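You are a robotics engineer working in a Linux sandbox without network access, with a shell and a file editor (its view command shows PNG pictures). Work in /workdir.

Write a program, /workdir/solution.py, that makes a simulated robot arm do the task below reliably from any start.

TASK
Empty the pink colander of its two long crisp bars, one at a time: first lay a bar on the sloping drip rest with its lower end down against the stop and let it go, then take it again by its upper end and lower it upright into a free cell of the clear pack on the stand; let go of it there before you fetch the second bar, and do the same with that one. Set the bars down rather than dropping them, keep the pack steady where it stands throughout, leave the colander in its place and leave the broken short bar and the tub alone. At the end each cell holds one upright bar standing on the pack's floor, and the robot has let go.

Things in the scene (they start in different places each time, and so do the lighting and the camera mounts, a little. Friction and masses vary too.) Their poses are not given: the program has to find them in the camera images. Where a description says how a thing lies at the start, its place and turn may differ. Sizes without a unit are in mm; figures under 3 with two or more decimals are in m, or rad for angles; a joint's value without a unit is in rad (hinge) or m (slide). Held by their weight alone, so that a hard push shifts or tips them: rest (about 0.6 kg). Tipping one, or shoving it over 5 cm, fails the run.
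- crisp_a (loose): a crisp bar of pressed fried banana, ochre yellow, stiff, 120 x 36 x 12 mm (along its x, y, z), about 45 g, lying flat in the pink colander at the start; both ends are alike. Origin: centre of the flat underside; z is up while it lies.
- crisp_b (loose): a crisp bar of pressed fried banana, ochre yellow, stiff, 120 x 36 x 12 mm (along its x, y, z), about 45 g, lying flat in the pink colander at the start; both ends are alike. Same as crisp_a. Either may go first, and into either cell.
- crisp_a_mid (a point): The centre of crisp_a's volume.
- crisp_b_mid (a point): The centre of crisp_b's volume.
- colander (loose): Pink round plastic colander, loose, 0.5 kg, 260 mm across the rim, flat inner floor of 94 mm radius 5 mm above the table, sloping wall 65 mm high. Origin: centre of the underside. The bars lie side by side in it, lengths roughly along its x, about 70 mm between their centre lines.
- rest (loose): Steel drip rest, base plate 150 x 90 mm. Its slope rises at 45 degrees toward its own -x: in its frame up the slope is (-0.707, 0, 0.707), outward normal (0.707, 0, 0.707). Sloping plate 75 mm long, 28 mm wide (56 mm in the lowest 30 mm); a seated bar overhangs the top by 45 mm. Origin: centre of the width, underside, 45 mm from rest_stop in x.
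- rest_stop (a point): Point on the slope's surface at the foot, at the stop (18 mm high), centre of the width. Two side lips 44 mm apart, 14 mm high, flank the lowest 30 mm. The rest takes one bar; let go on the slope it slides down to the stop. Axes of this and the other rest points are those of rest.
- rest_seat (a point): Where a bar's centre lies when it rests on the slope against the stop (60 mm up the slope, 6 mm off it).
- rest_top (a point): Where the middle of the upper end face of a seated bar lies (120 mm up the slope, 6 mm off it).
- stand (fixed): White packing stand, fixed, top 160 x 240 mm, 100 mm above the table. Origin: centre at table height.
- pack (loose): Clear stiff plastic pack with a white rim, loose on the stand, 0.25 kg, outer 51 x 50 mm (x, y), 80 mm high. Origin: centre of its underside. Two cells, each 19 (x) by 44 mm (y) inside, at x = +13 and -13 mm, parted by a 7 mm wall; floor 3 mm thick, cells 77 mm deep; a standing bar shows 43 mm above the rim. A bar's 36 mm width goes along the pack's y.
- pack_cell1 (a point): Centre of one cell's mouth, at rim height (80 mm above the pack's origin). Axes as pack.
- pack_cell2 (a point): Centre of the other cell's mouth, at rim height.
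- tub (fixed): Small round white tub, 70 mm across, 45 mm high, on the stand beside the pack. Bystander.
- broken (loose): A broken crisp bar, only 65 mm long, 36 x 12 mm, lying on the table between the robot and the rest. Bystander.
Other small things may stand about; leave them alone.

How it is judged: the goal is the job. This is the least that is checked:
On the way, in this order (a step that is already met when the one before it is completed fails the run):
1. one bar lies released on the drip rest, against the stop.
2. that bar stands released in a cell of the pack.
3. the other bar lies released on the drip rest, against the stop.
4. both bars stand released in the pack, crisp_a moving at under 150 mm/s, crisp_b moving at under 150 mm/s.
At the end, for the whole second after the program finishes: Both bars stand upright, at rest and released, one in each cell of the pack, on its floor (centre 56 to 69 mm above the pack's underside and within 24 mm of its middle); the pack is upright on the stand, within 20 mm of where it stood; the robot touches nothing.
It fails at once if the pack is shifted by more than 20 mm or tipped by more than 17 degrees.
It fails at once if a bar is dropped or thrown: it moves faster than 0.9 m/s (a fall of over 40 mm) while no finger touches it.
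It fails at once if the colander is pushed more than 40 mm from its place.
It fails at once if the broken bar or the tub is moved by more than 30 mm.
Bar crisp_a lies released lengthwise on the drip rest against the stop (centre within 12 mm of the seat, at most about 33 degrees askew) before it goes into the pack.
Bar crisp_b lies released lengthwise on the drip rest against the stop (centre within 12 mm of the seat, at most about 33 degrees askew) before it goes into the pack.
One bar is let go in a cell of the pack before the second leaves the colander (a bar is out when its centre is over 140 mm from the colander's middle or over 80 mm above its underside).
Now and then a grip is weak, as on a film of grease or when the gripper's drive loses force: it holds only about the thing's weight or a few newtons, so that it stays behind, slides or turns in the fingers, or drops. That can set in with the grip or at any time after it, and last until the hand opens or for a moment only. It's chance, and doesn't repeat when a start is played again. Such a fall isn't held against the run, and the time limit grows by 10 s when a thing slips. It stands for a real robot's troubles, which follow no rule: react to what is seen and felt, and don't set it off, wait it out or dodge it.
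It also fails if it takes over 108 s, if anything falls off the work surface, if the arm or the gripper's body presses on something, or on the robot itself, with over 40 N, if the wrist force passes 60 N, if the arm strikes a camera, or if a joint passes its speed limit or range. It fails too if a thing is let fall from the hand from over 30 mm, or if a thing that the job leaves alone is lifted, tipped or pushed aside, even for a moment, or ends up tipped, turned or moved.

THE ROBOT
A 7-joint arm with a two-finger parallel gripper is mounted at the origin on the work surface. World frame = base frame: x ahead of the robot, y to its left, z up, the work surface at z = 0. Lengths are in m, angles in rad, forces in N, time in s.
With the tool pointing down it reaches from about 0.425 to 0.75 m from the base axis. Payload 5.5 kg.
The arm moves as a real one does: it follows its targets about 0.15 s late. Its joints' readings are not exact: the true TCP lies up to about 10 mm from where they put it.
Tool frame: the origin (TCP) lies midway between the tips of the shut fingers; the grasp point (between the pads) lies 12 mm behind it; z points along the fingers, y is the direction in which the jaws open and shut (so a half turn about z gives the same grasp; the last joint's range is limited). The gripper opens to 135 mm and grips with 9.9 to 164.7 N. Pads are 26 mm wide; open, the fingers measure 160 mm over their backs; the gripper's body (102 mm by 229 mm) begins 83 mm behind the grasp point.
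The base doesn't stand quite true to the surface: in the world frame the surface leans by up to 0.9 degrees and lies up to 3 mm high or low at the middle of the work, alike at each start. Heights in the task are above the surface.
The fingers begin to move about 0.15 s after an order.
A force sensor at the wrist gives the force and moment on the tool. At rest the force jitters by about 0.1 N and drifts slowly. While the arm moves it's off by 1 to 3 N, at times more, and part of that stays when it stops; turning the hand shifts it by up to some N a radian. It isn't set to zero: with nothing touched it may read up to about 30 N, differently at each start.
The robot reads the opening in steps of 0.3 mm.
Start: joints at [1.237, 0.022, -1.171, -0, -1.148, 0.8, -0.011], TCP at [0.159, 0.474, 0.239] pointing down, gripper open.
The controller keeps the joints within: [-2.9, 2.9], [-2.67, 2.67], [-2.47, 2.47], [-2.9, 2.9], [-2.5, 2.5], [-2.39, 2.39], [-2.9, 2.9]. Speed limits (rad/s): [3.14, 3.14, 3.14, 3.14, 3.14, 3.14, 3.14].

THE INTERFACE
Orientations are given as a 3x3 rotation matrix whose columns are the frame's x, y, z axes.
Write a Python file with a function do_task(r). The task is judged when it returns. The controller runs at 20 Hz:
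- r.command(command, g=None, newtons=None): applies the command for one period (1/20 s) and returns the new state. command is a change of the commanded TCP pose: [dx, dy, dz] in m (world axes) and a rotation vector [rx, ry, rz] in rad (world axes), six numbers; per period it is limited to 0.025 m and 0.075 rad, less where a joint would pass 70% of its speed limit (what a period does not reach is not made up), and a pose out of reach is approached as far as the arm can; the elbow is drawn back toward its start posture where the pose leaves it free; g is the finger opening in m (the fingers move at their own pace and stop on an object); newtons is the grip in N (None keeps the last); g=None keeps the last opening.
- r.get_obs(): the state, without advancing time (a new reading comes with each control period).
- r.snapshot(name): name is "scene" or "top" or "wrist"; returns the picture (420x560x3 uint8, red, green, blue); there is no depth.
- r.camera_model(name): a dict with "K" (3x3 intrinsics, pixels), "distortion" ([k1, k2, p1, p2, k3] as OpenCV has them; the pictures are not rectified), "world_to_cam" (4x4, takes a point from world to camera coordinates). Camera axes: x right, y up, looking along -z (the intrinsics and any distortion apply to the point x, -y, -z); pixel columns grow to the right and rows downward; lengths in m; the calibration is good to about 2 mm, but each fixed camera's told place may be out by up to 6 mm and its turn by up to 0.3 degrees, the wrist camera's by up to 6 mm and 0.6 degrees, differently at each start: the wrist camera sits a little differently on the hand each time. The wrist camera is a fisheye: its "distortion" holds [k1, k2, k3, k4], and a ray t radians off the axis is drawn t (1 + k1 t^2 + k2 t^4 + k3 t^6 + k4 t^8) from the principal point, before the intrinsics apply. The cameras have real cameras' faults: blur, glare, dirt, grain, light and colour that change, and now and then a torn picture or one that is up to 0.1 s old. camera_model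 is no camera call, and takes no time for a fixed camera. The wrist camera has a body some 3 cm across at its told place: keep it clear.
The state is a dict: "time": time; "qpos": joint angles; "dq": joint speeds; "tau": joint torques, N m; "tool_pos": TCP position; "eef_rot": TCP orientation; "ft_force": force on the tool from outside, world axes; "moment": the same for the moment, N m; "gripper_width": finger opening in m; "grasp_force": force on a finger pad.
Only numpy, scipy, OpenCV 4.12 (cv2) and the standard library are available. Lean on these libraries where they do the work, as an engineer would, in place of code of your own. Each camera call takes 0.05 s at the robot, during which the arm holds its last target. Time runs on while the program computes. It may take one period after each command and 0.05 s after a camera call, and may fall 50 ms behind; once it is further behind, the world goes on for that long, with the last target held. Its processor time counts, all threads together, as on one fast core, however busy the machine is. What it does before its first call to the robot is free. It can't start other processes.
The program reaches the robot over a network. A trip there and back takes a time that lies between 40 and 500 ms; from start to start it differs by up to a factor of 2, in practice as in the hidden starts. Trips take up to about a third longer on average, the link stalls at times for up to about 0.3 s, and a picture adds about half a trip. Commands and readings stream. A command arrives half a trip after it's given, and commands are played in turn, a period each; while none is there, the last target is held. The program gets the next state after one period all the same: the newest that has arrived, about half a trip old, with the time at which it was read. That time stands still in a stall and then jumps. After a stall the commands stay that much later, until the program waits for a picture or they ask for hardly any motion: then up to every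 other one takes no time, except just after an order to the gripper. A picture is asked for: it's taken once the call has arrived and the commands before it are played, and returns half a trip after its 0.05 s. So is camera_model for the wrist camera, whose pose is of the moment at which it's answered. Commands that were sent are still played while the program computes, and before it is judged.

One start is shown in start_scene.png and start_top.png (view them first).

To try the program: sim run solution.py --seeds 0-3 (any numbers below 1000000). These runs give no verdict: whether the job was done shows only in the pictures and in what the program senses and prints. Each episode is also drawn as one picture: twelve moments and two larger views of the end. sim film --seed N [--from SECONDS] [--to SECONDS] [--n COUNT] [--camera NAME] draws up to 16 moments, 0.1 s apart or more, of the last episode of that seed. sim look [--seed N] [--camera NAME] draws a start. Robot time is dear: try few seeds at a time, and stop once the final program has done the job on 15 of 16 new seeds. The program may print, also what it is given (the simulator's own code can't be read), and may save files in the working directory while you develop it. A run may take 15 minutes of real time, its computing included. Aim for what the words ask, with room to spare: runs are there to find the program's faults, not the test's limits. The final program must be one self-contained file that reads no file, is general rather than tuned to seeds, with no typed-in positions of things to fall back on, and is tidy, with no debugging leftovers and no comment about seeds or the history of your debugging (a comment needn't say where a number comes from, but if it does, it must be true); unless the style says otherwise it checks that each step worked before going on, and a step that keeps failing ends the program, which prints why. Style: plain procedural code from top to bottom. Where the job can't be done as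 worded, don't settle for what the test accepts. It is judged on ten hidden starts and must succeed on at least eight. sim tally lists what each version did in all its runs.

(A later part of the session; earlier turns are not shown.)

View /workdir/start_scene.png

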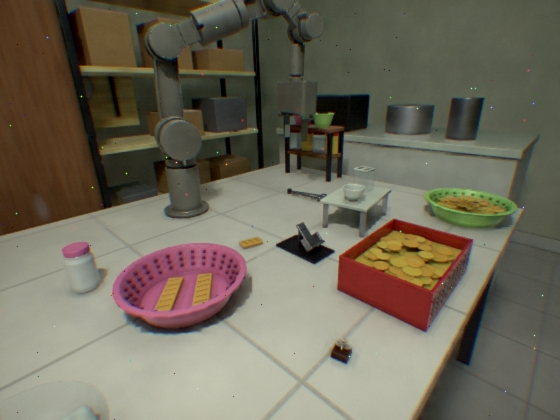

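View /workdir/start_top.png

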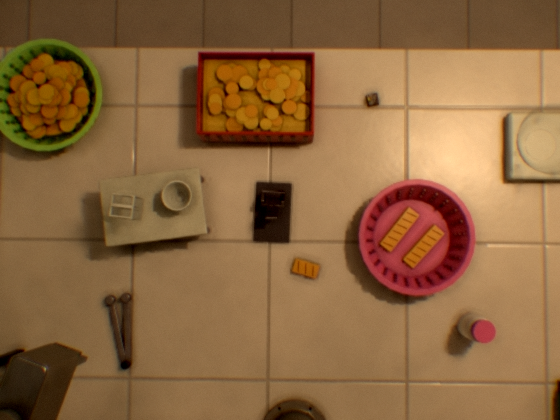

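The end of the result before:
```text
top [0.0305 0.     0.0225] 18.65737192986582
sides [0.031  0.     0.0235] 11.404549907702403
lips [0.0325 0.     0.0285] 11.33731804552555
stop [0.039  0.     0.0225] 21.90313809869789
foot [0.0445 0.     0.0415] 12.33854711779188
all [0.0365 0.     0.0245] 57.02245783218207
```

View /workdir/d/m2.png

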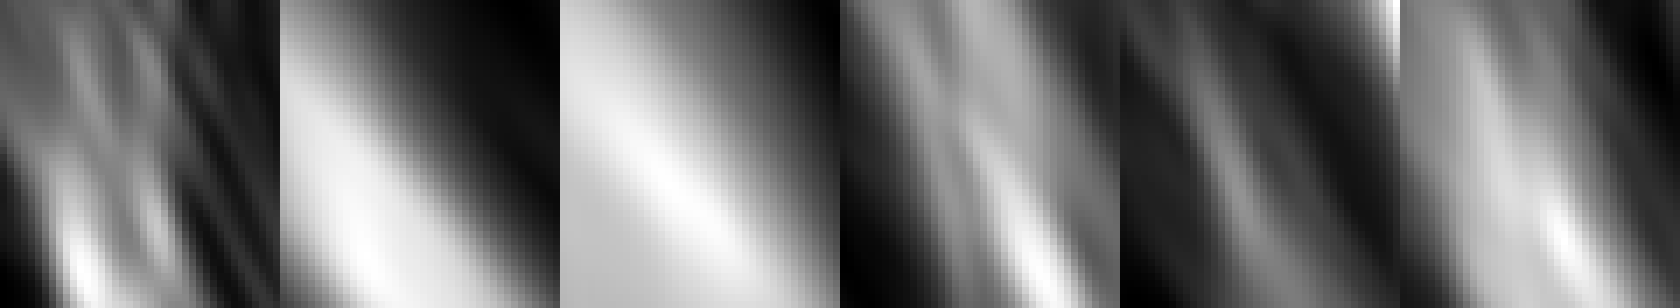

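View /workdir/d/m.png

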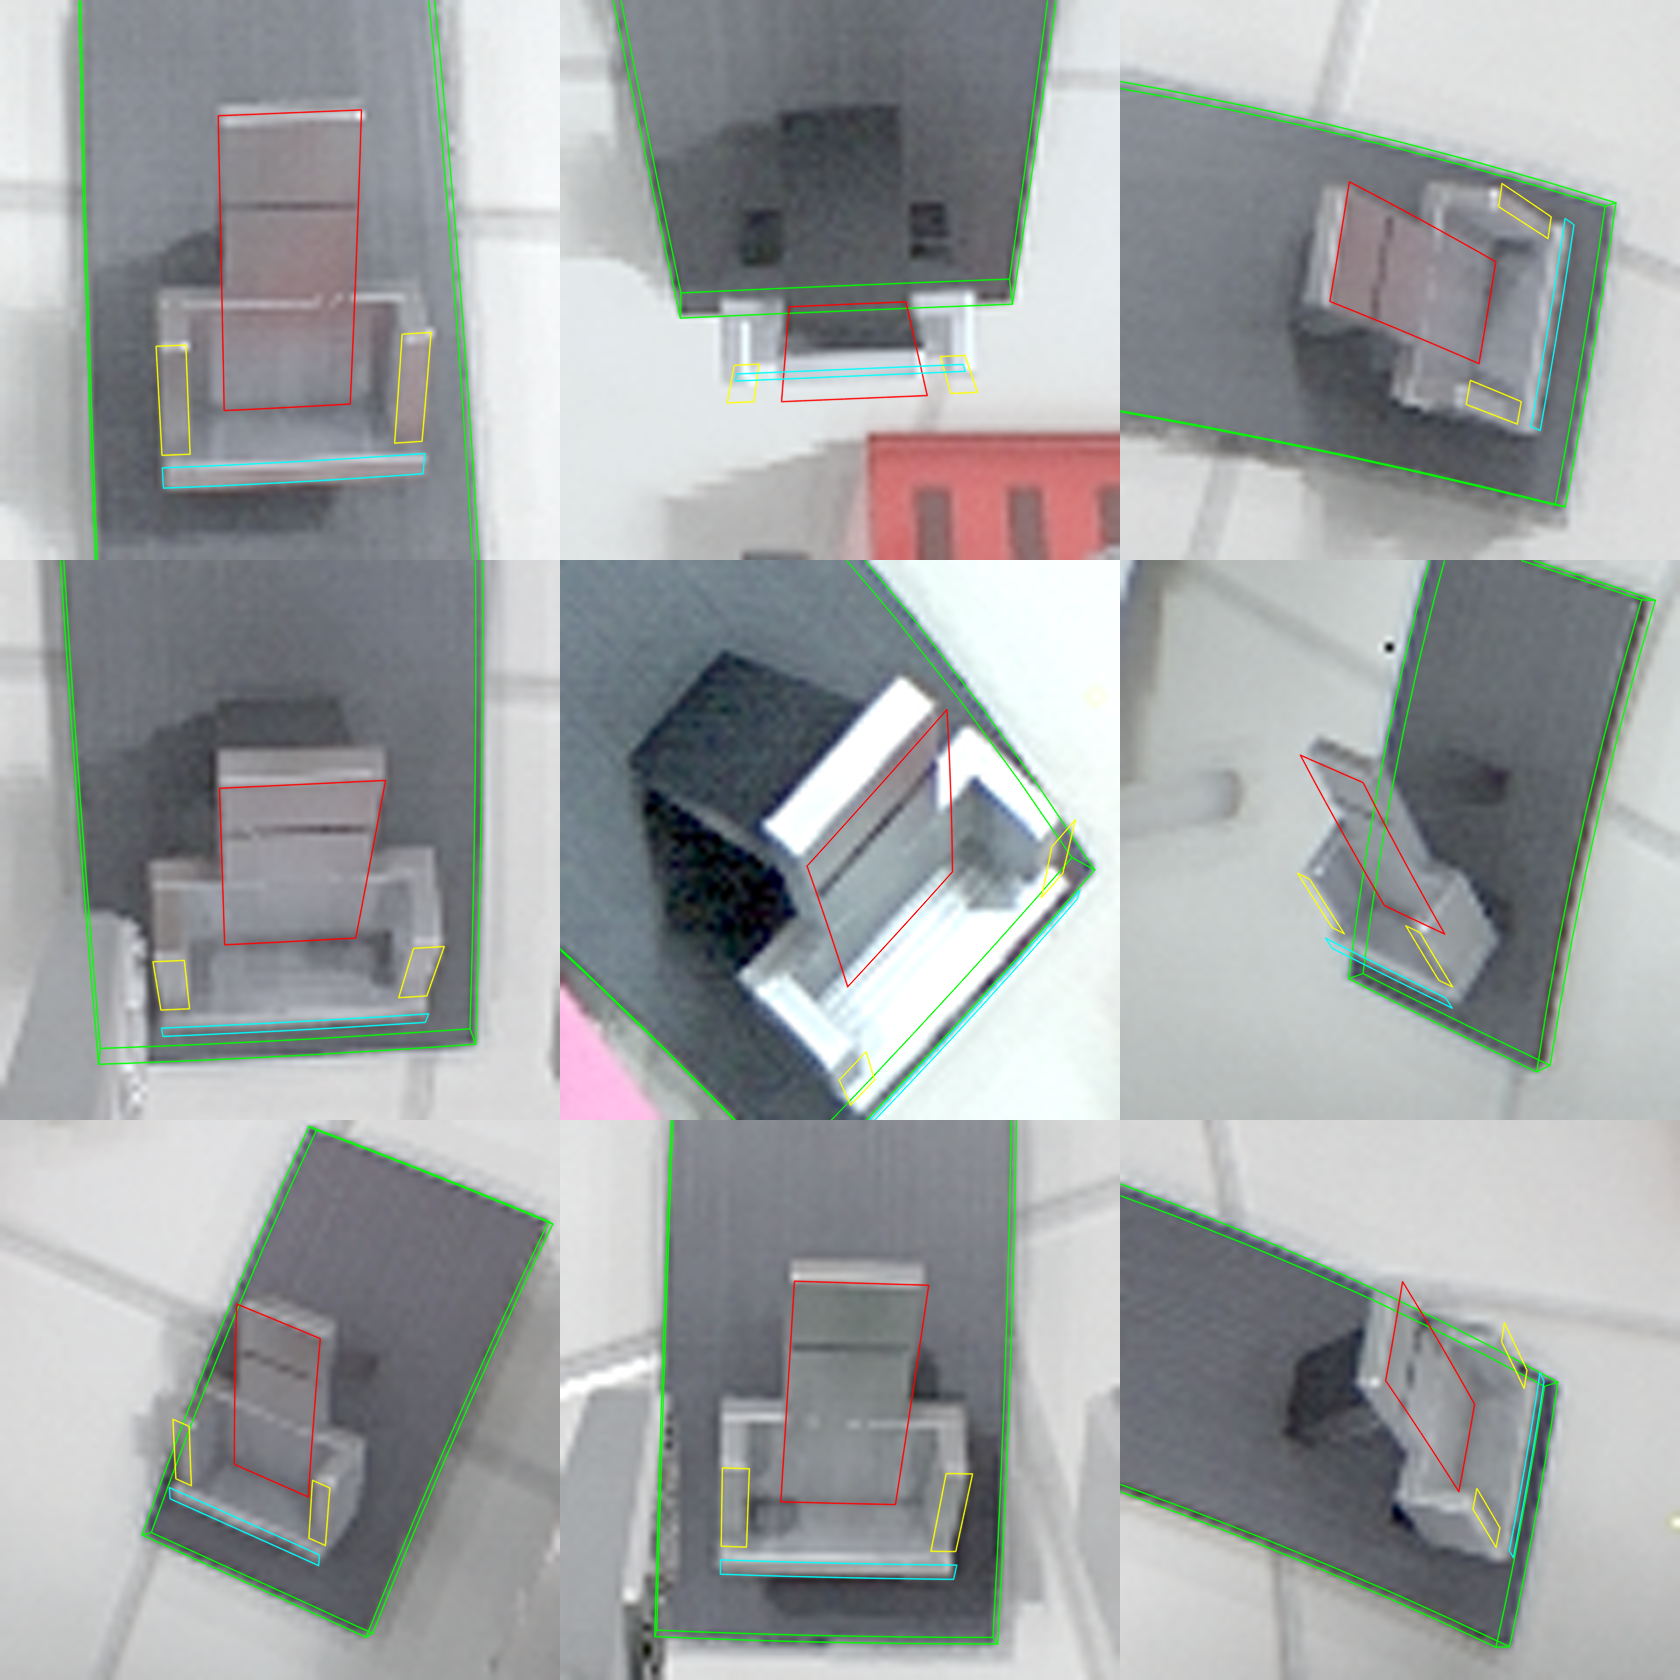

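```bash
cd /workdir; cat > solution.py <<'E'
"""Move two crisp bars from the colander, by way of the drip rest, upright into the pack.

Poses are 4x4 matrices; lengths are in m and angles in rad.
Hand frame: origin at the TCP, z up the fingers, y across the jaws, x away from the wrist camera.
Bar frame: origin at its centre, x along it toward the end that goes down, z out of a flat face.
"""
import cv2
import numpy as np
from numpy.linalg import inv, norm
from scipy.optimize import least_squares
from scipy.spatial.transform import Rotation

cv2.setNumThreads(1)
DEG = np.pi / 180
PERIOD = 0.05

BAR = np.array([0.120, 0.036, 0.012])
COLANDER_FLOOR, COLANDER_RIM = 0.005, 0.065
PLATE = np.array([0.150, 0.090, 0.008])
STOP = np.array([0.035, 0.0, 0.0255])       # foot of the slope from the middle of the plate's underside
STAND_TOP, TUB_TOP, PACK_RIM = 0.100, 0.145, 0.180
CELL_OFFSET, CELL_DEPTH = 0.013, 0.077

WORK_CENTRE, WORK_HALF = (0.53, 0.0), (0.20, 0.48)
SHOULDER, TOOL_LENGTH = np.array([0, 0, 0.279]), 0.415
TOOL_TO_HAND = np.diag([-1.0, 1.0, -1.0, 1.0])
OPENING, GRIP_FORCE = 0.054, 40.0
PICK_TILT = 22.5 * DEG


# ---------------------------------------------------------------- geometry

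def pose(position=(0, 0, 0), yaw=0.0, pitch=0.0, roll=0.0):
    T = np.eye(4)
    T[:3, :3] = Rotation.from_euler("ZYX", [yaw, pitch, roll]).as_matrix()
    T[:3, 3] = position
    return T


def nudge(d):
    """Pose of a shift d[:3] and a rotation vector d[3:]."""
    T = np.eye(4)
    T[:3, :3] = cv2.Rodrigues(np.array(d[3:], float))[0]
    T[:3, 3] = d[:3]
    return T


def shifted(T, offset):
    return pose(offset) @ T


def apply(T, points):
    return np.asarray(points) @ T[:3, :3].T + T[:3, 3]


def wrap(angle):
    return (angle + np.pi) % (2 * np.pi) - np.pi


def heading(T):
    """Yaw taken from the y axis, which stays level however the hand or a bar is pitched."""
    return np.arctan2(-T[0, 1], T[1, 1])


def pitch_of(T):
    return np.arctan2(-T[2, 0], T[2, 2])


def loop(corners):
    return np.stack([corners, np.roll(corners, -1, 0)], 1)


def rectangle(a, b):
    return loop(np.array([[-a, -b, 0], [a, -b, 0], [a, b, 0], [-a, b, 0]]) / 2)


def circle(diameter):
    t = np.linspace(0, 2 * np.pi, 24, endpoint=False)
    return loop(np.c_[np.cos(t), np.sin(t), 0 * t] * diameter / 2)


def along(segments, spacing):
    """Evenly spread points on line segments, and the direction at each."""
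    points, directions = [], []
    for a, b in np.asarray(segments, float):
        n = max(round(norm(b - a) / spacing), 1)
        points.append(a + np.outer((np.arange(n) + 0.5) / n, b - a))
        directions.append(np.tile((b - a) / norm(b - a), (n, 1)))
    return np.vstack(points), np.vstack(directions)


def silhouette(size, centre, eye):
    """Edges of a box that outline it as seen from eye, running anticlockwise."""
    half, eye, segments = np.asarray(size) / 2, eye - centre, []
    for k in range(3):
        a, b = (k + 1) % 3, (k + 2) % 3
        for sa, sb in ((1, 1), (1, -1), (-1, 1), (-1, -1)):
            if (sa * eye[a] > half[a]) != (sb * eye[b] > half[b]):
                middle, run = np.zeros(3), np.eye(3)[k] * half[k]
                middle[[a, b]] = sa * half[a], sb * half[b]
                run = run * np.sign(np.cross(middle, run) @ (eye - middle))
                segments.append((middle - run, middle + run))
    return np.array(segments) + centre


def hidden(eye, points, boxes):
    """Which points lie behind one of the boxes, each given as (pose, size)."""
    result = np.zeros(len(points), bool)
    for T, size in boxes:
        start, half = apply(inv(T), eye), np.asarray(size) / 2
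        ray = apply(inv(T), points) - start + 1e-12
        t1, t2 = (-half - start) / ray, (half - start) / ray
        enter, leave = np.minimum(t1, t2).max(1), np.maximum(t1, t2).min(1)
        result |= (enter < leave) & (enter < 1) & (leave > 0)
    return result


SLOPE = pose(STOP, pitch=45 * DEG)
SEAT = SLOPE @ pose((-BAR[0] / 2, 0, BAR[2] / 2))
CELL = rectangle(0.019, 0.044)[:, ::-1]
RIM = np.vstack([rectangle(0.051, 0.050), CELL + (CELL_OFFSET, 0, 0), CELL - (CELL_OFFSET, 0, 0)])
TUB_RING = np.vstack([circle(0.072), circle(0.062)[:, ::-1]])
HALF_TURN = pose(yaw=np.pi)


# ---------------------------------------------------------------- shapes seen by the cameras
# A shape is a list of (points, directions, channel, sign); sign is +1 where the inside of the
# outline is higher in that channel, -1 where it is lower and 0 where it may be either.

def bar_shape(eye):
    return [(*along(silhouette(BAR, np.zeros(3), eye), 0.004), "yellow", 1)]


def rest_shape(eye):
    return [(*along(silhouette(PLATE, np.array([0, 0, PLATE[2] / 2]), eye), 0.005), "grey", -1)]


def pack_shape(eye):
    """The rim (the pack's frame has its origin there) and the walls' outline below it."""
    rim = []
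    for a, b in RIM:
        side_shows = np.cross(b - a, (0, 0, 1)) @ (eye - a) > 0
        trim = (b - a) / norm(b - a) * 0.002
        rim.append(np.array([a + trim, b - trim]) - (0, 0, 0.0015 * side_shows))
    walls = silhouette((0.051, 0.050, 0.080), np.array([0, 0, -0.040]), eye)
    walls = walls[walls[:, :, 2].mean(1) < -0.01]
    shape = [(*along(rim, 0.003), "colour", 0)]
    if len(walls):
        shape.append((*along(walls, 0.004), "grey", -1))
    return shape


def hand_outline(opening):
    """Edges of the open fingers and the gripper's body, in the hand frame."""
    g = opening / 2 * 1000
    finger = np.array([[(-11.6, g + 2.5, -1.1), (-11.6, g + 9, -1.1)],
                       [(-12.6, g + 12.1, 5), (-12.6, g + 14.3, 63)],
                       [(-9, g + 0.6, 0.6), (9, g + 0.6, 0.6)],
                       [(12.6, g + 0.4, 5), (12.6, g + 0.4, 49)]]) / 1000
    body = np.array([[(-36.2, 0, 116.4), (-36.2, 100, 116.4)],
                     [(-32, 107.8, 120), (-32, 107.8, 170)]]) / 1000
    parts = [along(part * (1, side, 1), spacing)
             for side in (1, -1) for part, spacing in ((finger, 0.0025), (body, 0.006))]
    return tuple(np.vstack(column) for column in zip(*parts))


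def hand_boxes(hand, opening):
    """Slightly oversize boxes round the parts of the gripper that block the wrist camera."""
    boxes = [((0, 0, 0.144), (0.070, 0.220, 0.072))]
    for side in (1, -1):
        boxes.append(((0, side * (opening / 2 + 0.0075), 0.048), (0.029, 0.018, 0.100)))
        boxes.append(((0, side * (opening / 2 + 0.025), 0.102), (0.062, 0.050, 0.020)))
    return [(hand @ pose(centre), size) for centre, size in boxes]


# ---------------------------------------------------------------- vision

def make_view(picture, camera):
    colour = picture.astype(np.float32)
    colour /= np.maximum(np.median(colour[40:280:4, 100:460:4], (0, 1)), 1)
    red, green, blue = cv2.split(colour)
    grey = (red + 2 * green + blue) / 4
    return dict(K=camera["K"], distortion=camera["distortion"], T=camera["world_to_cam"], blockers=[],
                colour=colour, grey=grey, light=np.log(grey + 0.3),
                yellow=(green - blue) / (green + blue + 0.3),
                pink=(np.minimum(red, 1.3 * blue) - green) / (red + green + 0.3))


def to_pixels(view, points):
    """Pixels of points given in the camera's frame."""
    x, y, z = points[..., 0], -points[..., 1], -points[..., 2]
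    radius, k = np.hypot(x, y) + 1e-12, view["distortion"]
    if len(k) == 4:
        t, series = np.arctan2(radius, z), [*k[::-1], 1]
    else:
        t, series = radius / z, [k[4], k[1], k[0], 1]
    scale = t * np.polyval(series, t * t) / radius
    return np.stack([x * scale, y * scale], -1) * np.diag(view["K"])[:2] + view["K"][:2, 2]


def sample(image, pixels, method=cv2.INTER_LINEAR):
    return cv2.remap(image, pixels.astype(np.float32), None, method, borderMode=cv2.BORDER_REPLICATE)


def edge_field(image, soft, blur=0.8):
    """Gradient as complex numbers whose length saturates at 1 for slopes well over soft."""
    image = cv2.GaussianBlur(image, (0, 0), blur)
    gradient = (cv2.Sobel(image, -1, 1, 0) + 1j * cv2.Sobel(image, -1, 0, 1)) / 8
    return gradient / np.hypot(abs(gradient), soft)


def search(view, channel, sign, outline, centre, half, height, yaws, cell, soft, allowed=None):
    """Best (score, pose) of a level outline at a known height, by matching in a bird's-eye view."""
    points, directions = along(outline, cell / 2)
    pad = int(norm(points, axis=1).max() / cell) + 2
    nx, ny = (int(h / cell) + pad for h in half)
    X, Y = np.meshgrid(centre[0] + cell * np.arange(-nx, nx + 1), centre[1] + cell * np.arange(-ny, ny + 1))
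    plane = np.dstack([X, Y, np.full_like(X, height)])
    field = sign * edge_field(sample(view[channel], to_pixels(view, apply(view["T"], plane))), soft)
    field = np.dstack([field.real, field.imag]).astype(np.float32)
    places = plane[pad:-pad, pad:-pad]
    mask = None if allowed is None else allowed(places[..., :2]).astype(np.uint8)
    best = (-1.0, pose((*centre[:2], height)))
    for yaw in yaws:
        spots = points @ (1, 1j, 0) * np.exp(1j * yaw) / cell + pad * (1 + 1j)
        inward = directions @ (1j, -1, 0) * np.exp(1j * yaw) / len(points)
        template = np.zeros((2 * pad + 1, 2 * pad + 1, 2), np.float32)
        np.add.at(template, (np.rint(spots.imag).astype(int), np.rint(spots.real).astype(int)),
                  np.c_[inward.real, inward.imag])
        _, score, _, (i, j) = cv2.minMaxLoc(cv2.matchTemplate(field, template, cv2.TM_CCORR), mask)
        if score > best[0]:
            best = (score, pose(places[j, i], yaw))
    return best


def find_edges(view, M, points, directions, channel, sign, reach):
    """Sub-pixel edge within reach of each model point: (place, normal, weight)."""
    at = to_pixels(view, apply(M, points))
    tangent = to_pixels(view, apply(M, points + 1e-4 * directions)) - at
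    tangent /= norm(tangent, axis=1, keepdims=True)
    normal = tangent[:, ::-1] * (1, -1)
    steps = np.arange(-reach - 1, reach + 1.01, 0.5)
    line = at[:, None] + steps[:, None] * normal[:, None]
    profile = sum(sample(view[channel], line + k * tangent[:, None], cv2.INTER_CUBIC) for k in (-1, 0, 1)) / 3
    slope = profile[:, 2:] - profile[:, :-2]
    slope = sign * slope if sign else norm(np.atleast_3d(slope), axis=2)
    before, middle, after, steps = slope[:, :-2], slope[:, 1:-1], slope[:, 2:], steps[2:-2]
    peaks = np.where((middle >= before) & (middle > after), np.maximum(middle, 0), 0)
    best = np.arange(len(at)), (peaks * np.exp(-0.5 * (steps / reach) ** 2)).argmax(1)
    bend = np.minimum(before[best] - 2 * middle[best] + after[best], -1e-9)
    offset = steps[best[1]] + np.clip(0.25 * (before[best] - after[best]) / bend, -0.5, 0.5)
    return at + offset[:, None] * normal, normal, peaks[best] / (peaks[best] + 0.03)


def refine(views, shape, guess, spread, reaches, blockers=()):
    """Fit a shape's pose to the picture's edges, near guess (spread: mm and degrees, its own axes).

    Returns the pose and the share of the visible outline that lies on an edge.
    """
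    spread = np.multiply(spread, [1e-3] * 3 + [DEG] * 3)
    x = np.zeros(6)

    def misses(x):
        T = guess @ nudge(x * spread)
        return np.concatenate([((to_pixels(view, apply(view["T"] @ T, points)) - place) * normal).sum(1)
                               for view, points, place, normal, _ in found])

    def cost(x):
        e = misses(x) / tolerance
        return np.r_[0.5 * weight * np.sign(e) * np.sqrt(np.log1p(e * e)), x]

    for reach in reaches:
        T, found, tolerance = guess @ nudge(x * spread), [], 0.25 * reach
        for view in views:
            eye = inv(view["T"])[:3, 3]
            for points, directions, channel, sign in shape(apply(inv(T), eye)):
                seen = ~hidden(eye, apply(T, points), [*view["blockers"], *blockers])
                if seen.any():
                    found.append((view, points[seen], *find_edges(
                        view, view["T"] @ T, points[seen], directions[seen], channel, sign, reach)))
        if not found:
            return guess, 0.0
        weight = np.concatenate([entry[-1] for entry in found])
        x = least_squares(cost, x, method="lm", ftol=1e-3, x_scale=1.0).x
    return guess @ nudge(x * spread), np.mean((abs(misses(x)) < 0.8) & (weight > 0.3))


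def calibrate_camera(views, told):
    """True hand-to-camera pose, from where the open gripper shows in the wrist pictures."""
    points, directions = hand_outline(views[0]["opening"])
    points, directions = apply(told, points), directions @ told[:3, :3].T
    shifts = np.mgrid[-5:6, -5:6, -5:6].reshape(3, -1).T * 0.0015
    tangent = (to_pixels(views[0], points + 1e-4 * directions) - to_pixels(views[0], points)) @ (1, 1j)
    field = sum(edge_field(view["grey"], 0.03, 1.2) ** 2 for view in views)
    field = sample(np.dstack([field.real, field.imag]), to_pixels(views[0], points + shifts[:, None])) @ (1, 1j)
    shift = shifts[(field * np.conj(tangent / abs(tangent)) ** 2).real.sum(1).argmin()]
    error, match = refine([dict(view, T=np.eye(4), blockers=[]) for view in views],
                          lambda eye: [(points, directions, "colour", 0)],
                          pose(shift), (4, 4, 4, 0.3, 0.3, 0.3), (4, 2.5, 1.5))
    if match < 0.4:
        raise RuntimeError("the wrist camera does not show the fingers")
    return error @ told


# ---------------------------------------------------------------- motion

def hand_pose(state):
    T = np.eye(4)
    T[:3, :3], T[:3, 3] = state["eef_rot"], state["tool_pos"]
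    return T @ TOOL_TO_HAND


def to_polar(T):
    """Azimuth, radius, height, yaw from the azimuth, pitch and roll."""
    azimuth = np.arctan2(T[1, 3], T[0, 3])
    yaw, pitch, roll = Rotation.from_matrix(T[:3, :3]).as_euler("ZYX")
    return np.array([azimuth, norm(T[:2, 3]), T[2, 3], wrap(yaw - azimuth), pitch, roll])


def from_polar(p):
    return pose((p[1] * np.cos(p[0]), p[1] * np.sin(p[0]), p[2]), p[0] + p[3], p[4], p[5])


def step(job, target=None, opening=None):
    """One control period toward target. Raises if a held bar has left the fingers."""
    change = np.zeros(6)
    if target is not None:
        change[:3] = target[:3, 3] - job["target"][:3, 3]
        change[3:] = cv2.Rodrigues(target[:3, :3] @ job["target"][:3, :3].T)[0].ravel()
        job["target"] = target
    state = job["robot"].command(change, opening, GRIP_FORCE)
    if job["grip"] is not None and state["gripper_width"] < BAR[1] - 0.006:
        job["grip"] = None
        raise RuntimeError("the bar slipped out of the fingers")
    return state


def path(start, goals, speed, turn=1.25, ramp=7):
    """One pose a period through the goals, round the base, with soft starts, corners and stops."""
    knots = np.array([to_polar(T) for T in [start, *goals]])
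    legs = np.diff(knots, axis=0)
    length = norm(np.c_[legs[:, 0] * np.maximum(knots[1:, 1], knots[:-1, 1]), legs[:, 1:3]], axis=1)
    angle = np.maximum(norm(np.c_[legs[:, 0] + legs[:, 3], 1.5 * legs[:, 4], legs[:, 5]], axis=1), 0.7 * abs(legs[:, 3]))
    times = np.r_[0, np.cumsum(np.maximum(length / speed, angle / turn) + 1e-6)] / PERIOD
    ticks = np.arange(2 - ramp, np.ceil(times[-1]) + ramp)
    columns = [np.convolve(np.interp(ticks, times, column), np.ones(ramp) / ramp, "valid") for column in knots.T]
    return [from_polar(p) for p in np.transpose(columns)]


def move(job, *goals, speed=0.42, opening=None):
    for target in path(job["target"], goals, speed):
        step(job, target, opening)


def wait(job, seconds):
    return [step(job) for _ in range(round(seconds / PERIOD))][-1]


def lower(job, legs, limit):
    """Move through (pose, speed) legs until something pushes back. Returns whether it did."""
    forces = [job["robot"].get_obs()["ft_force"]]
    targets, start = [], job["target"]
    for goal, speed in legs:
        targets += path(start, [goal], speed, ramp=3)
        start = goal
    for target in targets + [start] * 6:
        state = step(job, target)
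        forces.append(state["ft_force"])
        if forces[-1][2] - np.median(forces[-20:], 0)[2] > limit:
            step(job, hand_pose(state))
            return True
    return False


def look(job):
    """A wrist picture taken with the arm at rest."""
    robot = job["robot"]
    wait(job, 0.3)
    for _ in range(4):
        picture, state = robot.snapshot("wrist"), robot.get_obs()
        if abs(state["dq"]).max() < 0.03:
            break
        wait(job, 0.15)
    job["target"] = hand = hand_pose(state)
    view = make_view(picture, job["camera"])
    view.update(T=job["mount"] @ inv(hand), hand=hand, opening=state["gripper_width"],
                blockers=hand_boxes(hand, state["gripper_width"]))
    return view


def close_on(job, bar):
    """Grip the bar and note how it lies in the hand."""
    step(job, opening=0.0)
    widths = []
    for _ in range(40):
        state = step(job)
        widths.append(state["gripper_width"])
        if state["grasp_force"] > 0.7 * GRIP_FORCE and np.ptp(widths[-3:]) < 0.0007:
            break
    else:
        raise RuntimeError("the grip stays weak")
    if abs(widths[-1] - BAR[1]) > 0.004:
        raise RuntimeError("the fingers did not close on the bar's sides")
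    grip = inv(hand_pose(state)) @ bar
    job["grip"] = pose(grip[:3, 3] * (1, 0, 1), pitch=pitch_of(grip))


def let_go(job):
    job["grip"] = None
    step(job, opening=OPENING)
    for _ in range(40):
        if step(job)["gripper_width"] > BAR[1] + 0.008:
            return
    raise RuntimeError("the fingers do not open")


# ---------------------------------------------------------------- planning

def reach_margin(hand):
    """How far the pose is inside what the arm does with ease; negative if outside."""
    wrist = apply(hand, (0, 0, TOOL_LENGTH))
    stretch = norm(wrist - SHOULDER)
    twist = abs(wrap(heading(hand) - np.arctan2(wrist[1], wrist[0])))
    return min(stretch - 0.29, 0.865 - stretch, norm(wrist[:2]) - 0.21, 0.1 * (2.6 - twist))


def clearance(job, hand):
    """Least distance from the gripper's body to the tub, the pack and the bars in it."""
    points = [apply(job["tub"], circle(0.070)[:, 0]), apply(job["pack"], along(RIM[:4], 0.01)[0])]
    points += [apply(bar, along(rectangle(*BAR[:2]), 0.01)[0]) for bar in job["packed"]]
    beyond = abs(apply(inv(hand), np.vstack(points)) - (0, 0, 0.195)) - (0.051, 0.115, 0.100)
    return (norm(np.maximum(beyond, 0), axis=1) + np.minimum(beyond.max(1), 0)).min()


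def choose(options, margin):
    """The first option with room to spare, or else the one with the most room."""
    return max(options, key=lambda option: min(margin(option), 0.012))


def room(job, *hands):
    return min(min(clearance(job, hand), reach_margin(hand)) for hand in hands)


def level(job, T):
    """T with its z axis turned square to the work surface."""
    flat = pose(T[:3, 3], heading(T))
    flat[:3, :3] = Rotation.align_vectors([job["up"]], [(0, 0, 1)])[0].as_matrix() @ flat[:3, :3]
    return flat


def above(point, height):
    return pose((point[0], point[1], height), np.arctan2(point[1], point[0]))


def raised(T, height):
    return shifted(T, (0, 0, max(height - T[2, 3], 0)))


def yaws(stride):
    return np.arange(-90, 90, stride) * DEG


# ---------------------------------------------------------------- steps of the job

def survey(job):
    """Find the things from the top camera, calibrate the wrist camera and look at the pack."""
    robot = job["robot"]
    top = make_view(robot.snapshot("top"), robot.camera_model("top"))
    first = look(job)
    area = WORK_CENTRE, WORK_HALF
    _, colander = search(top, "pink", 1, circle(0.265), *area, COLANDER_RIM, [0], 0.005, 0.02)
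    _, rest = search(top, "light", -1, rectangle(*PLATE[:2]), *area, PLATE[2], yaws(6), 0.005, 0.1)
    _, tub = search(top, "light", 1, TUB_RING, *area, TUB_TOP, [0], 0.002, 0.02,
                    lambda xy: (norm(xy - colander[:2, 3], axis=2) > 0.16) & (norm(xy - rest[:2, 3], axis=2) > 0.08))
    job.update(top=top, colander=colander)

    lookout = above(tub[:3, 3], 0.30)
    move(job, raised(job["target"], 0.27), lookout)
    view = look(job)
    job["mount"] = calibrate_camera([first, view], job["mount"])
    view["T"] = job["mount"] @ inv(view["hand"])
    _, job["tub"] = search(view, "light", 1, TUB_RING, tub[:2, 3], (0.03, 0.03), TUB_TOP, [0], 0.0015, 0.02)
    score, pack = search(view, "light", 1, RIM, tub[:2, 3], (0.18, 0.18), PACK_RIM, yaws(6), 0.002, 0.02,
                         lambda xy: abs(norm(xy - job["tub"][:2, 3], axis=2) - 0.12) < 0.06)
    job["pack"], match = refine([view], pack_shape, pack, (5, 5, 5, 1.2, 1.2, 4), (3, 2, 1.5))
    job["up"] = job["pack"][:3, 2]
    print("pack", score, match, job["pack"][:3, 3], job["up"] / DEG)

    move(job, shifted(above(rest[:3, 3], 0.28), (0, 0, 0)), opening=OPENING)
    view = look(job)
    score, rest = search(view, "light", -1, rectangle(*PLATE[:2]), rest[:2, 3], (0.03, 0.03), PLATE[2],
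                         heading(rest) + np.arange(-8, 9, 2) * DEG, 0.002, 0.1)
    job["rest"], match = refine([view], rest_shape, level(job, shifted(rest, (0, 0, -PLATE[2]))), (5, 5, 6, 0.5, 0.5, 3), (4, 2, 1.5))
    print("rest", score, match, job["rest"][:3, 3], job["rest"][:3, 2] / DEG)


def flat_grasp(bar, offset):
    """Hand pose on a lying bar, offset from its middle toward the end that will be uppermost."""
    return bar @ pose((0.004 - offset, 0, 0.0015), pitch=-PICK_TILT)


def pick_up(job, avoid):
    height = COLANDER_FLOOR + BAR[2]
    score, bar = search(job["top"], "yellow", 1, rectangle(*BAR[:2]), job["colander"][:2, 3], (0.08, 0.08), height,
                        yaws(4), 0.003, 0.03, lambda xy: norm(xy - avoid, axis=2) > 0.04)
    job["taken"] = bar[:2, 3]
    seat = job["rest"] @ SEAT
    offset = choose((0.0, 0.015, 0.03), lambda offset: room(job, flat_grasp(seat, offset)))
    ways = sorted([bar, bar @ HALF_TURN], key=lambda way: abs(wrap(heading(way) - 0.5 * (heading(seat) + to_polar(way)[0]))))
    bar = choose(ways, lambda way: reach_margin(flat_grasp(way, offset)))
    hover = raised(flat_grasp(bar, offset), 0.085)
    move(job, raised(job["target"], 0.26), raised(hover, 0.17), hover, opening=OPENING)
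    view = look(job)
    score, bar = search(view, "yellow", 1, rectangle(*BAR[:2]), bar[:2, 3], (0.025, 0.025), height,
                        heading(bar) + np.arange(-8, 9, 2) * DEG, 0.002, 0.03)
    bar, match = refine([view], bar_shape, level(job, shifted(bar, (0, 0, -BAR[2] / 2))), (6, 6, 6, 0.7, 0.7, 3), (5, 3, 1.5))
    print("bar", offset, score, match, bar[:3, 3])
    grasp = flat_grasp(bar, offset)
    move(job, shifted(grasp, (0, 0, 0.03)), shifted(grasp, (0, 0, 0.012)), speed=0.2)
    touched = lower(job, [(grasp, 0.03)], 6)
    print("touched", touched)
    close_on(job, bar)
    move(job, raised(grasp, 0.03), speed=0.1)


def measure_grip(job, view):
    bar, match = refine([view], bar_shape, view["hand"] @ job["grip"], (3, 1, 3, 1, 3, 1), (5, 3, 1.5))
    grip = inv(view["hand"]) @ bar
    print("grip", match, job["grip"][:3, 3] * 1e3, pitch_of(job["grip"]) / DEG, grip[:3, 3] * 1e3, pitch_of(grip) / DEG)
    job["grip"] = grip
    return bar


def lay_on_rest(job):
    hover = job["rest"] @ shifted(SEAT, (-0.005, 0, 0.045)) @ inv(job["grip"])
    move(job, raised(job["target"], 0.16), raised(job["rest"] @ shifted(SEAT, (-0.02, 0, 0)) @ inv(job["grip"]), 0.17), hover)
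    view = look(job)
    bar = measure_grip(job, view)
    job["rest"], match = refine([view], rest_shape, job["rest"], (4, 4, 3, 0.3, 0.3, 1), (5, 3, 1.5), [(bar, BAR + 0.004)])
    print("rest", match, job["rest"][:3, 3])
    goal = job["rest"] @ SEAT @ inv(job["grip"])
    move(job, shifted(goal, (0, 0, 0.025)), shifted(goal, (0, 0, 0.006)), speed=0.12)
    touched = lower(job, [(shifted(goal, (0, 0, -0.005)), 0.008)], 3)
    print("touched", touched, (job["target"][:3, 3] - goal[:3, 3]) * 1e3)
    let_go(job)


def end_grasp(bar, tilt):
    """Hand pose on a seated bar's upper end, leaning tilt from upright."""
    return bar @ pose((0.027 - BAR[0] / 2, 0, 0), pitch=-45 * DEG - tilt)


def take_from_rest(job):
    seat = job["rest"] @ SEAT
    tilt = choose(np.arange(38, 10, -4) * DEG, lambda tilt: room(job, end_grasp(seat, tilt)))
    hover = shifted(end_grasp(seat, tilt), (0, 0, 0.035))
    move(job, shifted(job["target"], (0, 0, 0.025)), hover, opening=OPENING + 0.01)
    view = look(job)
    ramp = [(job["rest"] @ SLOPE @ pose((-0.0375, 0, -0.02)), (0.078, 0.031, 0.04)),
            (job["rest"] @ SLOPE @ pose((-0.013, 0, 0.004)), (0.040, 0.060, 0.030))]
    job["rest"], match = refine([view], rest_shape, job["rest"], (4, 4, 3, 0.3, 0.3, 1), (5, 3, 1.5), [(seat, BAR + 0.008), *ramp])
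    print("rest", match, job["rest"][:3, 3], tilt / DEG)
    seat = job["rest"] @ SEAT
    bar, match = refine([view], bar_shape, seat, (1.5, 3, 1, 1, 0.7, 3), (5, 3, 1.5), ramp)
    print("seated", match, (inv(seat) @ bar)[:3, 3] * 1e3, Rotation.from_matrix((inv(seat) @ bar)[:3, :3]).as_rotvec() / DEG)
    grasp = end_grasp(bar, tilt)
    move(job, grasp, speed=0.12, opening=OPENING - 0.004)
    wait(job, 0.1)
    close_on(job, bar)
    move(job, shifted(grasp, (0, 0, 0.03)), speed=0.1)


def standing(pack, x, rise):
    """Upright bar x from the pack's middle with its foot rise above the rim."""
    return pack @ pose((x, 0, rise + BAR[0] / 2), pitch=90 * DEG)


def put_in_pack(job):
    def hand_for(pack, x, rise):
        return standing(pack, x, rise) @ inv(job["grip"])

    ways = sorted([job["pack"], job["pack"] @ HALF_TURN], key=lambda way: abs(to_polar(way)[3]))
    job["pack"] = choose(ways, lambda way: reach_margin(hand_for(way, 0.03, 0.075)))
    x = CELL_OFFSET
    if job["packed"]:
        x *= -np.sign(apply(inv(job["pack"]), job["packed"][0][:3, 3])[0])
    hover = hand_for(job["pack"], 0.032, 0.075)
    lifted = raised(job["target"], 0.20)
    move(job, lifted, pose((*lifted[:2, 3], hover[2, 3]), heading(lifted), pitch_of(hover)), hover)
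    view = look(job)
    bar = measure_grip(job, view)
    others = [(T, BAR + 0.003) for T in (bar, *job["packed"])]
    pack, match = refine([view], pack_shape, job["pack"], (3, 3, 2, 0.3, 0.3, 1.5), (3, 2, 1.5), others)
    print("pack", match, pack[:3, 3], (inv(job["pack"]) @ pack)[:3, 3] * 1e3, pack[:3, 2] / DEG)
    job["pack"] = pack
    move(job, hand_for(pack, x, 0.065), hand_for(pack, x, 0.010), speed=0.15)
    touched = lower(job, [(hand_for(pack, x, -0.008), 0.018), (hand_for(pack, x, 0.007 - CELL_DEPTH), 0.06),
                          (hand_for(pack, x, -0.006 - CELL_DEPTH), 0.009)], 4)
    print("touched", touched, (job["target"][:3, 3] - hand_for(pack, x, -CELL_DEPTH)[:3, 3]) * 1e3)
    let_go(job)
    move(job, shifted(job["target"], 0.07 * pack[:3, 2]), speed=0.2)
    view = look(job)
    bar, match = refine([view], bar_shape, standing(pack, x, -CELL_DEPTH), (2, 3, 3, 1, 2, 2), (4, 2, 1.5),
                        [(pack @ pose((0, 0, -0.04)), (0.051, 0.05, 0.08))])
    print("standing", match, apply(inv(pack), bar[:3, 3]) * 1e3)
    job["packed"].append(bar)


def do_task(r):
    hand, camera = hand_pose(r.get_obs()), r.camera_model("wrist")
    job = dict(robot=r, target=hand, camera=camera, mount=camera["world_to_cam"] @ hand, grip=None, packed=[],
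               taken=np.zeros(2))
    try:
        survey(job)
        for _ in range(2):
            pick_up(job, job["taken"])
            lay_on_rest(job)
            take_from_rest(job)
            put_in_pack(job)
    except RuntimeError as why:
        print("stopped:", why)
E
cat > dbg_tail.py <<'E'

import pickle as _pk, time as _tm
np.set_printoptions(precision=3,suppress=True,linewidth=170)
_LOG=dict(steps=[],shots=[],fits=[],marks=[])
class _R:
    def __init__(s,r): s.r=r
    def command(s,c,g=None,n=None):
        o=s.r.command(c,g,n);_LOG['steps'].append((np.array(c),g,o));return o
    def get_obs(s): return s.r.get_obs()
    def camera_model(s,n): return s.r.camera_model(n)
    def snapshot(s,n):
        im=s.r.snapshot(n);_LOG['shots'].append((n,im,s.r.get_obs()));return im
_mv=make_view
def make_view(p,c):
    v=_mv(p,c);v['id']=len(_LOG['shots'])-1;return v
_rf=refine
def refine(views,shape,guess,spread,reaches,blockers=()):
    T,m=_rf(views,shape,guess,spread,reaches,blockers)
    _LOG['fits'].append(dict(views=[{k:v[k] for k in v if k not in('colour','grey','light','yellow','pink')} for v in views],shape=shape.__name__,guess=guess,T=T,m=m,spread=spread,reaches=reaches,blockers=list(blockers),t=_LOG['shots'][-1][2]['time']))
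    return T,m
_print=print;_RB=[None]
def print(*a,**k): _print('%5.1f'%_RB[0].get_obs()['time'],*[round(float(x),3) if isinstance(x,(float,np.floating)) else x for x in a],**k)
_do=do_task
def do_task(r):
    _RB[0]=r
    try: _do(_R(r))
    finally: _pk.dump(_LOG,open('d/last.pkl','wb'))
E
cat > go.sh <<'E'
#!/bin/bash
cd /workdir; cat solution.py ${TAIL:-dbg_tail.py} > dbg.py
for s in "$@"; do sim run dbg.py --seeds $s | grep -v "^1 run"; mv d/last.pkl d/run_$s.pkl; done
E
chmod +x go.sh
cat > show.py <<'E'
import sys,pickle,numpy as np,cv2
from solution import *
import solution as S
L=pickle.load(open('d/run_%s.pkl'%sys.argv[1],'rb'));ims=[]
sel=eval(sys.argv[2]) if len(sys.argv)>2 else None;N=int(sys.argv[3]) if len(sys.argv)>3 else 400
for i,f in enumerate(L['fits']):
    if f['shape']=='<lambda>' or (sel is not None and i not in sel): continue
    v=f['views'][-1];im=L['shots'][v['id']][1][...,::-1].astype(float);im/=np.median(im[40:280,100:460],(0,1));im=np.clip((im/1.7)**.8*255,0,255).astype(np.uint8)
    eye=inv(v['T'])[:3,3];T=f['T'];P=np.vstack([s[0] for s in getattr(S,f['shape'])(apply(inv(T),eye))])
    hid=hidden(eye,apply(T,P),v['blockers']+f['blockers']);uv=to_pixels(v,apply(v['T']@T,P))
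    c=(uv.min(0)+uv.max(0))/2;h=int(np.ptp(uv,axis=0).max()/2+14);k=N/(2*h)
    crop=cv2.warpAffine(im,np.array([[k,0,N/2-k*c[0]],[0,k,N/2-k*c[1]]]),(N,N),flags=cv2.INTER_CUBIC)
    for u,x in zip((uv-c)*k+N/2,hid): cv2.circle(crop,tuple(np.rint(u).astype(int)),1,(0,0,255) if x else (255,0,0) if f['shape']=='bar_shape' else (0,255,0),-1)
    cv2.putText(crop,'%d %s t=%.1f m=%.2f'%(i,f['shape'][:-6],f['t'],f['m']),(4,16),0,.55,(0,255,255),2);ims.append(crop)
W=1900//N
while len(ims)%W: ims.append(ims[0]*0)
cv2.imwrite('d/m.png',np.vstack([np.hstack(ims[i:i+W]) for i in range(0,len(ims),W)]))
E
./go.sh 0; python3 show.py 0 None 380
```

View /workdir/d/m.png

```text
seed 0: ran (60.22 s, 0.47 s of it while the program computed)
  peaks (forces smoothed over 0.04 s; joint_speed as a share of its limit): {'wrist_N': 30.6, 'joint_speed': 0.51}
  printed:
      5.3 pack 0.706 0.985 [ 0.53  -0.227  0.187] [-1.138  1.058 57.275]
      7.0 rest 0.774 0.98 [ 0.576 -0.065  0.005] [-1.129  1.048 57.275]
      9.7 bar 0.0 0.879 0.952 [0.453 0.288 0.01 ]
     11.2 touched False
     15.2 grip 0.925 [-3.856  0.     0.58 ] 22.486 [-1.774 -0.07  -1.826] 20.974
     15.2 rest 0.962 [ 0.577 -0.068  0.005]
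     17.7 touched False [ 0.  0. -5.]
     20.5 rest 1.0 [ 0.573 -0.067  0.007] 38.0
     20.5 seated 0.681 [ 0.204 -2.909  0.685] [0.002 0.207 0.682]
     25.6 grip 0.878 [  3.781  -0.    -33.13 ] 83.047 [  4.249  -1.255 -36.318] 80.335
     25.6 pack 0.903 [ 0.531 -0.225  0.186] [-1.695  0.753 -0.537] [-1.196  1.149 57.272]
     30.6 touched False [ 0.125 -0.12  -5.997]
     32.7 standing 0.706 [ 11.865   0.433 -17.752]
     36.2 bar 0.0 0.898 0.964 [0.516 0.284 0.009]
     37.7 touched True
     41.6 grip 0.943 [-4.576  0.    -0.765] 22.496 [-2.185  0.444 -3.167] 21.705
     41.6 rest 0.958 [ 0.577 -0.069  0.007]
     44.1 touched False [ 0.  0. -5.]
     46.9 rest 1.0 [ 0.573 -0.068  0.007] 38.0
     46.9 seated 0.49 [ 0.131 -1.43   0.904] [0.027 0.289 1.337]
     52.1 grip 0.776 [  3.648  -0.    -33.172] 83.064 [  3.87   -1.725 -36.36 ] 80.181
     52.1 pack 0.919 [ 0.531 -0.225  0.186] [-0.154 -0.114 -0.533] [-1.16   1.279 57.27 ]
     57.0 touched True [ 0.297 -0.259 -4.456]
     58.8 standing 0.649 [-12.665  -1.231 -17.614]
seed 0 drawn, picture: /workdir/pics/film_10_0.png
```

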